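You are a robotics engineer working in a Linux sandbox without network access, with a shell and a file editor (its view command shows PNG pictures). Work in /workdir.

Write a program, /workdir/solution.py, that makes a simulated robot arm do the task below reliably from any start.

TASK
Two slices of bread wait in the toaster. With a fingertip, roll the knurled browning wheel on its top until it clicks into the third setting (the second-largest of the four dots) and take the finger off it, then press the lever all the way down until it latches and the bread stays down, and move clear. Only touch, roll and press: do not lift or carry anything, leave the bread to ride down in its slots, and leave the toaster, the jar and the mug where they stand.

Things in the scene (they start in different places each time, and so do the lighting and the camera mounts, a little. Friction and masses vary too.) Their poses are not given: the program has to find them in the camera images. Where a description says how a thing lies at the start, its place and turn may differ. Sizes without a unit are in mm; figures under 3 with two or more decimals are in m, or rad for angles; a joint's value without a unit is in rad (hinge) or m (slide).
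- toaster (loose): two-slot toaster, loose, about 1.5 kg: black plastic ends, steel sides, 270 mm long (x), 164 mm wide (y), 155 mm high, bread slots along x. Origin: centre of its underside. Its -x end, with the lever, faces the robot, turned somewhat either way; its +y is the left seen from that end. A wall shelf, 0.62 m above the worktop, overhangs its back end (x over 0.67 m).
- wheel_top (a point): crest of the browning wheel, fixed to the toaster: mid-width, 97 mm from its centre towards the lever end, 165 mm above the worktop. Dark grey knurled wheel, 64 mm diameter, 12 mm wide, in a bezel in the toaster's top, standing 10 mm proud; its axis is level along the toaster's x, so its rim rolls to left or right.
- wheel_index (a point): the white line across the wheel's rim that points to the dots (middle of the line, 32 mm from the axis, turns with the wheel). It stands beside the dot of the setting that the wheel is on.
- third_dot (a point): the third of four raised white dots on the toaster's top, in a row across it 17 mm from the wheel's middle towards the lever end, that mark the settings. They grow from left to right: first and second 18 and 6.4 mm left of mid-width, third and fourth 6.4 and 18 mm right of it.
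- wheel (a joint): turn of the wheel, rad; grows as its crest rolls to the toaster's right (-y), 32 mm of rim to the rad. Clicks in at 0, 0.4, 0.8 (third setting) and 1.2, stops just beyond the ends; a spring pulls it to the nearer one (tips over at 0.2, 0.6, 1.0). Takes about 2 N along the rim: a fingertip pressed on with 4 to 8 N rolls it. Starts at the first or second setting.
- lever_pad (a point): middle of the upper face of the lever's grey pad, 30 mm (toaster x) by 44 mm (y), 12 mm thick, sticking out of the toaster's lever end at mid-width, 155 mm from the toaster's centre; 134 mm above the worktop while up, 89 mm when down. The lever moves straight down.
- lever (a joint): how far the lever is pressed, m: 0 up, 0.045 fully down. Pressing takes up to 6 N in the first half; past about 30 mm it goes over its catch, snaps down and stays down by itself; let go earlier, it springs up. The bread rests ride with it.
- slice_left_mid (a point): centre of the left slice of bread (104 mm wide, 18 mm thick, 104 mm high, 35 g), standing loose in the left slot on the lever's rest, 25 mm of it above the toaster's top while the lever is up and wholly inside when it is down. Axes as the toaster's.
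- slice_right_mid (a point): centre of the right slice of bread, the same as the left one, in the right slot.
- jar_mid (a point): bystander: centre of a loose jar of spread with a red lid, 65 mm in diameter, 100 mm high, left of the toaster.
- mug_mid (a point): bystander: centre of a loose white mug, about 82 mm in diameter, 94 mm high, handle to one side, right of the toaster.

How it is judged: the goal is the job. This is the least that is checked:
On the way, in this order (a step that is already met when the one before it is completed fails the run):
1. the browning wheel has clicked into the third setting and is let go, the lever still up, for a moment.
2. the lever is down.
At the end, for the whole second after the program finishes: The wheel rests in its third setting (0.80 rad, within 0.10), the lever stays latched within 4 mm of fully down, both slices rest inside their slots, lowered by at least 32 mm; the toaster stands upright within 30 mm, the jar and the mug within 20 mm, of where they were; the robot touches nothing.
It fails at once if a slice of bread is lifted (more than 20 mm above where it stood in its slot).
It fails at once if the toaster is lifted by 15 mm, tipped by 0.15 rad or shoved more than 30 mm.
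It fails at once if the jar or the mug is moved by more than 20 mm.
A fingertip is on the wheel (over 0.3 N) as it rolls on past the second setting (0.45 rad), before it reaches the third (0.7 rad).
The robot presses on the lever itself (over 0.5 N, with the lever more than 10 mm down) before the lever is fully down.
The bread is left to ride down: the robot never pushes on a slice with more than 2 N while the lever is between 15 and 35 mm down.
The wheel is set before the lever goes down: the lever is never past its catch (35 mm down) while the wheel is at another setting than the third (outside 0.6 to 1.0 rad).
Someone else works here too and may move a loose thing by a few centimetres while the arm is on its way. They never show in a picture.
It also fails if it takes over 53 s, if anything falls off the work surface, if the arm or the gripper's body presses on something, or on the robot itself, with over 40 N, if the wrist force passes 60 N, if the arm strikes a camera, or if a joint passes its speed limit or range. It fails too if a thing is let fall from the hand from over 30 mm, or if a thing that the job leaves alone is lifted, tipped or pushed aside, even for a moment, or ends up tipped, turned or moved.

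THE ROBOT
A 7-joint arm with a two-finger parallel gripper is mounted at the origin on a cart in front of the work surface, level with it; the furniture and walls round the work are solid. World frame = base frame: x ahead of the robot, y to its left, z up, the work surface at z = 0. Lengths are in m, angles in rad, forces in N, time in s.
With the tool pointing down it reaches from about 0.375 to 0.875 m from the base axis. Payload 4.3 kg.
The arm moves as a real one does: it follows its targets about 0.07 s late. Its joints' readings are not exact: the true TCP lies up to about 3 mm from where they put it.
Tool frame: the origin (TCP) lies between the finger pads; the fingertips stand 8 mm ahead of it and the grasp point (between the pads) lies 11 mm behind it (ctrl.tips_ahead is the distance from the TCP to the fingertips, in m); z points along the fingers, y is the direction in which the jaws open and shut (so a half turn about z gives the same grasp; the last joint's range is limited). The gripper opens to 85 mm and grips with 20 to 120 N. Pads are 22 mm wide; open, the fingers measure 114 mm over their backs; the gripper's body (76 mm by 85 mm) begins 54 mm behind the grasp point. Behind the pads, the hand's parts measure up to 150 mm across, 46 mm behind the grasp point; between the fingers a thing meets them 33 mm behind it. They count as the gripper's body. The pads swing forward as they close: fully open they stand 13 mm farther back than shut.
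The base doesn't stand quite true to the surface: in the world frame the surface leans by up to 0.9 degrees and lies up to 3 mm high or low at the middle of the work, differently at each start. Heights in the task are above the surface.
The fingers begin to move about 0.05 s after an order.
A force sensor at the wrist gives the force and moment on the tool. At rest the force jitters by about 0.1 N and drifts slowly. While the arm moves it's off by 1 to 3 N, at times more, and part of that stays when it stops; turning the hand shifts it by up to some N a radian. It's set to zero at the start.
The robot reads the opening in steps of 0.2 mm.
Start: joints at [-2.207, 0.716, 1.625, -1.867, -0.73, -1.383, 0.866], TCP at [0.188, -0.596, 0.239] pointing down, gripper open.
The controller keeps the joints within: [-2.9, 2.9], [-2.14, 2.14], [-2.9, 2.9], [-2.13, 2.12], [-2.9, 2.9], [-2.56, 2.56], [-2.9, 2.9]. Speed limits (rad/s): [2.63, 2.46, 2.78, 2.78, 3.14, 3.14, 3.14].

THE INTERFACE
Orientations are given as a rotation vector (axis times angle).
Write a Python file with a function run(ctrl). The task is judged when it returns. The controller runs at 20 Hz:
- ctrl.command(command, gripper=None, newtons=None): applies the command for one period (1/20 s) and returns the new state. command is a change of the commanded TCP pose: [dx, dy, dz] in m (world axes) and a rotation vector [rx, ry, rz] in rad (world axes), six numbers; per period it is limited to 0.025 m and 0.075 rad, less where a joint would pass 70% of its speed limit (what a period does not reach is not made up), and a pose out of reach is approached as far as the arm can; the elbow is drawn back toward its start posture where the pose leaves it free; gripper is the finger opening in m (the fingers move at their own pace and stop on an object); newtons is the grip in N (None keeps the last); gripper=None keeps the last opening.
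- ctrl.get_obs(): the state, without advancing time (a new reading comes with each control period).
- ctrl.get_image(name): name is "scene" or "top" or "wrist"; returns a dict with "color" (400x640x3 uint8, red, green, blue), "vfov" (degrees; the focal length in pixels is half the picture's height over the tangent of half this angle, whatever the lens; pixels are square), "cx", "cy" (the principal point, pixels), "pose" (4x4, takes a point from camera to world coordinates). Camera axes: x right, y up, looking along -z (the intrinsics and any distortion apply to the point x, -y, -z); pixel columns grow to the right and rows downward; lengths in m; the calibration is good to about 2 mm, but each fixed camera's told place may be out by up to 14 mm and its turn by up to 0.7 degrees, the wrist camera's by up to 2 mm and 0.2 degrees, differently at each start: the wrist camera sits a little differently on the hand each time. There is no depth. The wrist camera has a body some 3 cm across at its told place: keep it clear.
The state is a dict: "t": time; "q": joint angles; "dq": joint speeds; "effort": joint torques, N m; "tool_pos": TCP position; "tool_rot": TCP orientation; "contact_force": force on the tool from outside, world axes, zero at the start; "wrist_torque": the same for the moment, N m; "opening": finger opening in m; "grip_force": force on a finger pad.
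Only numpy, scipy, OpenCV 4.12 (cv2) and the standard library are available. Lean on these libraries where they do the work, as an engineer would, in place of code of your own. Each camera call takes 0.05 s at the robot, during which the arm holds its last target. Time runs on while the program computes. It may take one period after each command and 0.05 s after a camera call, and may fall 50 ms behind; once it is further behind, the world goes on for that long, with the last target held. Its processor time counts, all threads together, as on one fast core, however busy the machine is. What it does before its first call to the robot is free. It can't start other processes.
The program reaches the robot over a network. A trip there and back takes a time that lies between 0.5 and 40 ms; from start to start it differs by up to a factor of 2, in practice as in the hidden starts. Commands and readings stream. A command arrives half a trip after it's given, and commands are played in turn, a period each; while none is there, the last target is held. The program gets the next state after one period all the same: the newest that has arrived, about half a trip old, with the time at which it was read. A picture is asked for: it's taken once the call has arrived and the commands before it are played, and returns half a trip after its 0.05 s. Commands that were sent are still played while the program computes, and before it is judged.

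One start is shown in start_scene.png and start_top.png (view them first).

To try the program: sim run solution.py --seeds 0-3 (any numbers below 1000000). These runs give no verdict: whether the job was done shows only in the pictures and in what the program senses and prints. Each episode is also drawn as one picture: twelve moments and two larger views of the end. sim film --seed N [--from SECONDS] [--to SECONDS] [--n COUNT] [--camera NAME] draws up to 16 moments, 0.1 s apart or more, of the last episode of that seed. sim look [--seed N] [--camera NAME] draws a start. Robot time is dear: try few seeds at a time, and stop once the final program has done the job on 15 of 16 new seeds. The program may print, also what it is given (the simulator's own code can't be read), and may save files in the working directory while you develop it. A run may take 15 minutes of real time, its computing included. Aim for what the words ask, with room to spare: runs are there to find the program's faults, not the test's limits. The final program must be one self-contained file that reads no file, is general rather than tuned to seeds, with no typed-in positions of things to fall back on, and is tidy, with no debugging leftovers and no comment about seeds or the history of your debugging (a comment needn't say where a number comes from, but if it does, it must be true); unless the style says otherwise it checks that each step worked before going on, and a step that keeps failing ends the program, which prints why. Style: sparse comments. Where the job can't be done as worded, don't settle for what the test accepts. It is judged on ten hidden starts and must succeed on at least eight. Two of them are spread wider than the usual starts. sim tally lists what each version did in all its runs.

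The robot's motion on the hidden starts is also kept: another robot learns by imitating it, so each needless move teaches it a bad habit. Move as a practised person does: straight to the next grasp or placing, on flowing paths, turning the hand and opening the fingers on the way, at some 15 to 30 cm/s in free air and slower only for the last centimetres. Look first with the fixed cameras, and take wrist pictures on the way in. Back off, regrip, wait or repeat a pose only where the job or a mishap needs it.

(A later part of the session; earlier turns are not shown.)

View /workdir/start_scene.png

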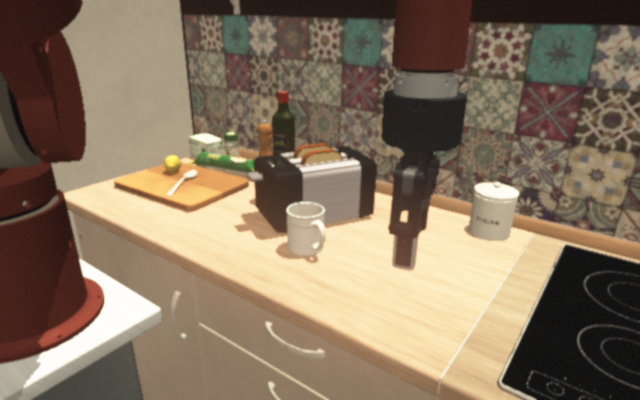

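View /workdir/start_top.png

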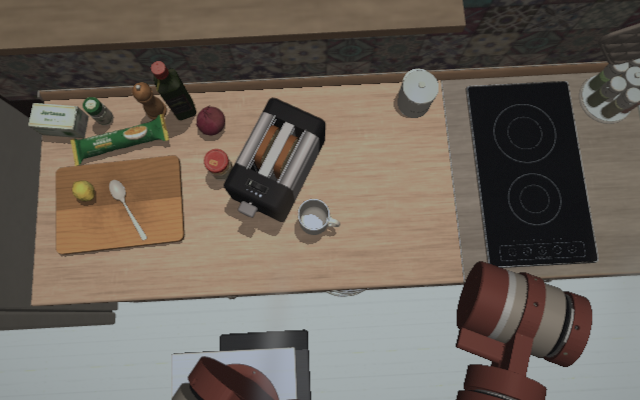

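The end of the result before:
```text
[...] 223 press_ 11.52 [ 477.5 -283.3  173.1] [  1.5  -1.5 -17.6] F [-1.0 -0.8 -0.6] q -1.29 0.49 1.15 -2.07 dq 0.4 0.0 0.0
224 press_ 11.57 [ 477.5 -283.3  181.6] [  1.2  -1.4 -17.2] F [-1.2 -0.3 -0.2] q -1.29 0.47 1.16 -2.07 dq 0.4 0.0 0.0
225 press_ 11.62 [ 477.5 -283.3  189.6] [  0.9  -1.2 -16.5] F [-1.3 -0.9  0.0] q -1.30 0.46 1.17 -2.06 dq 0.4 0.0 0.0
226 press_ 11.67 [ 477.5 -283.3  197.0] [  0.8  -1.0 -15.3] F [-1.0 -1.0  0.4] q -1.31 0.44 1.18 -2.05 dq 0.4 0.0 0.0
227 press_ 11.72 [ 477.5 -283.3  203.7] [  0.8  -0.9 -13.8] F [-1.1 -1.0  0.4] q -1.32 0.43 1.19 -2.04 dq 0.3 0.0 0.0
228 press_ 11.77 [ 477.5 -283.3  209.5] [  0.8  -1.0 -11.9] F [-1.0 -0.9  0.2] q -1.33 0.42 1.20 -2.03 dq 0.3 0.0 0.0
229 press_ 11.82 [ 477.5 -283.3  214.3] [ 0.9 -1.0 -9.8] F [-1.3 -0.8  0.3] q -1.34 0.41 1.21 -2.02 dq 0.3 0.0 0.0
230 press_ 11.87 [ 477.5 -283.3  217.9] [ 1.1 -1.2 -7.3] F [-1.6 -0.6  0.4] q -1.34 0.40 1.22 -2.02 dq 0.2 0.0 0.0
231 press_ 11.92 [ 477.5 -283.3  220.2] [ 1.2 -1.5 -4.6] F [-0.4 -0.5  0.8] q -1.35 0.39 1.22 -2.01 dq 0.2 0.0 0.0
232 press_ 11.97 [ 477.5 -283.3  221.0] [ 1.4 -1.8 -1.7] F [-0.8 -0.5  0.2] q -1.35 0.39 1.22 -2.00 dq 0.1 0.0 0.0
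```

View /workdir/pics/film_10_0.png

```bash
cd /workdir; sim film --seed 0 --from 4.6 --to 8.4 --n 12 --camera wrist
```

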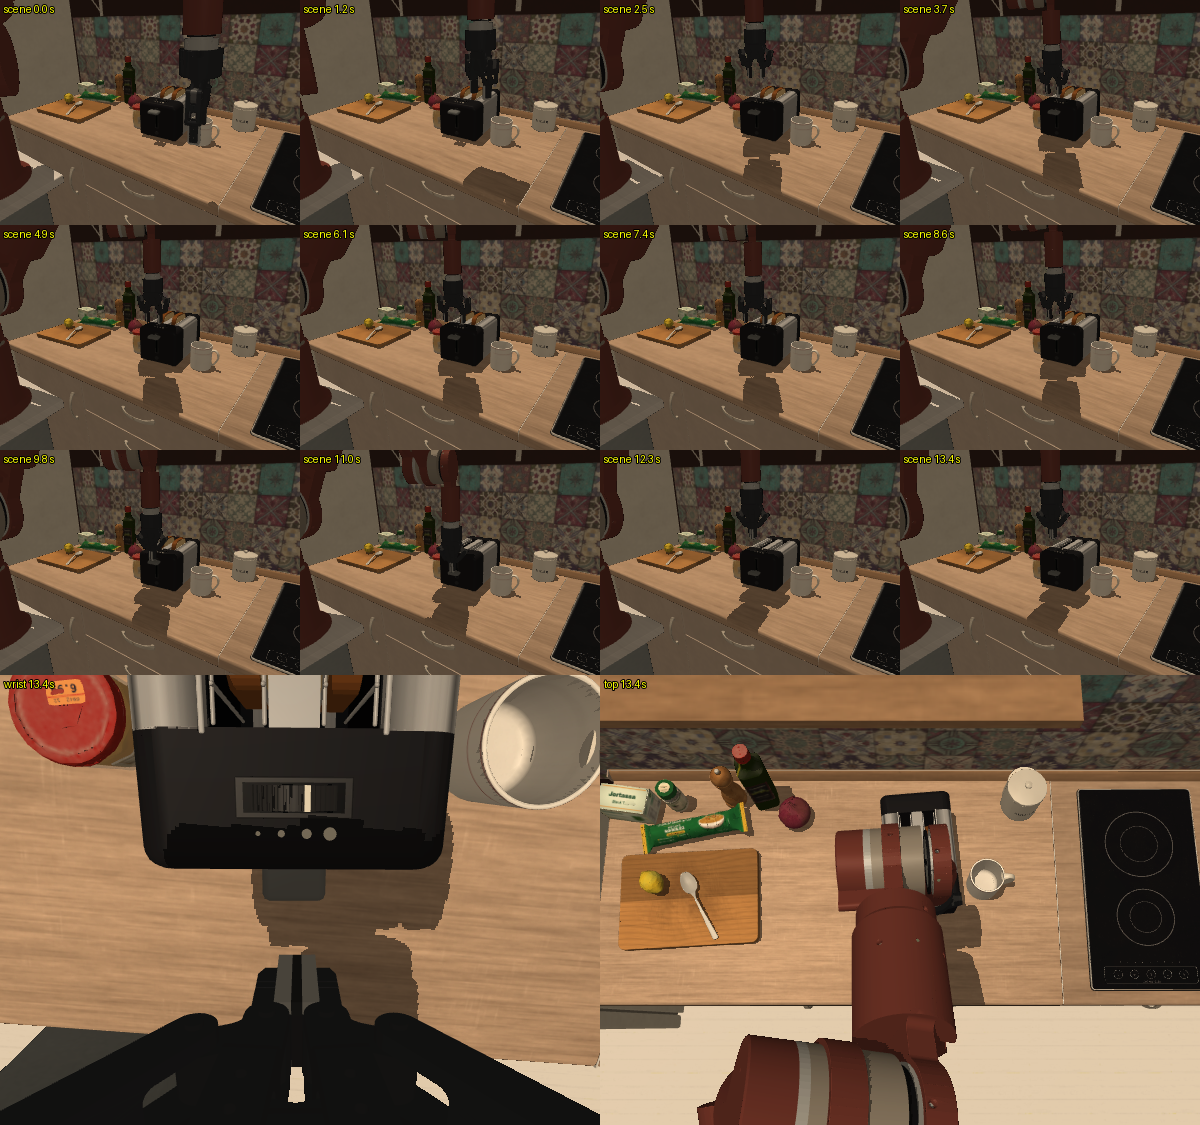

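```text
picture: /workdir/pics/part_0_0.png
```

View /workdir/pics/part_0_0.png

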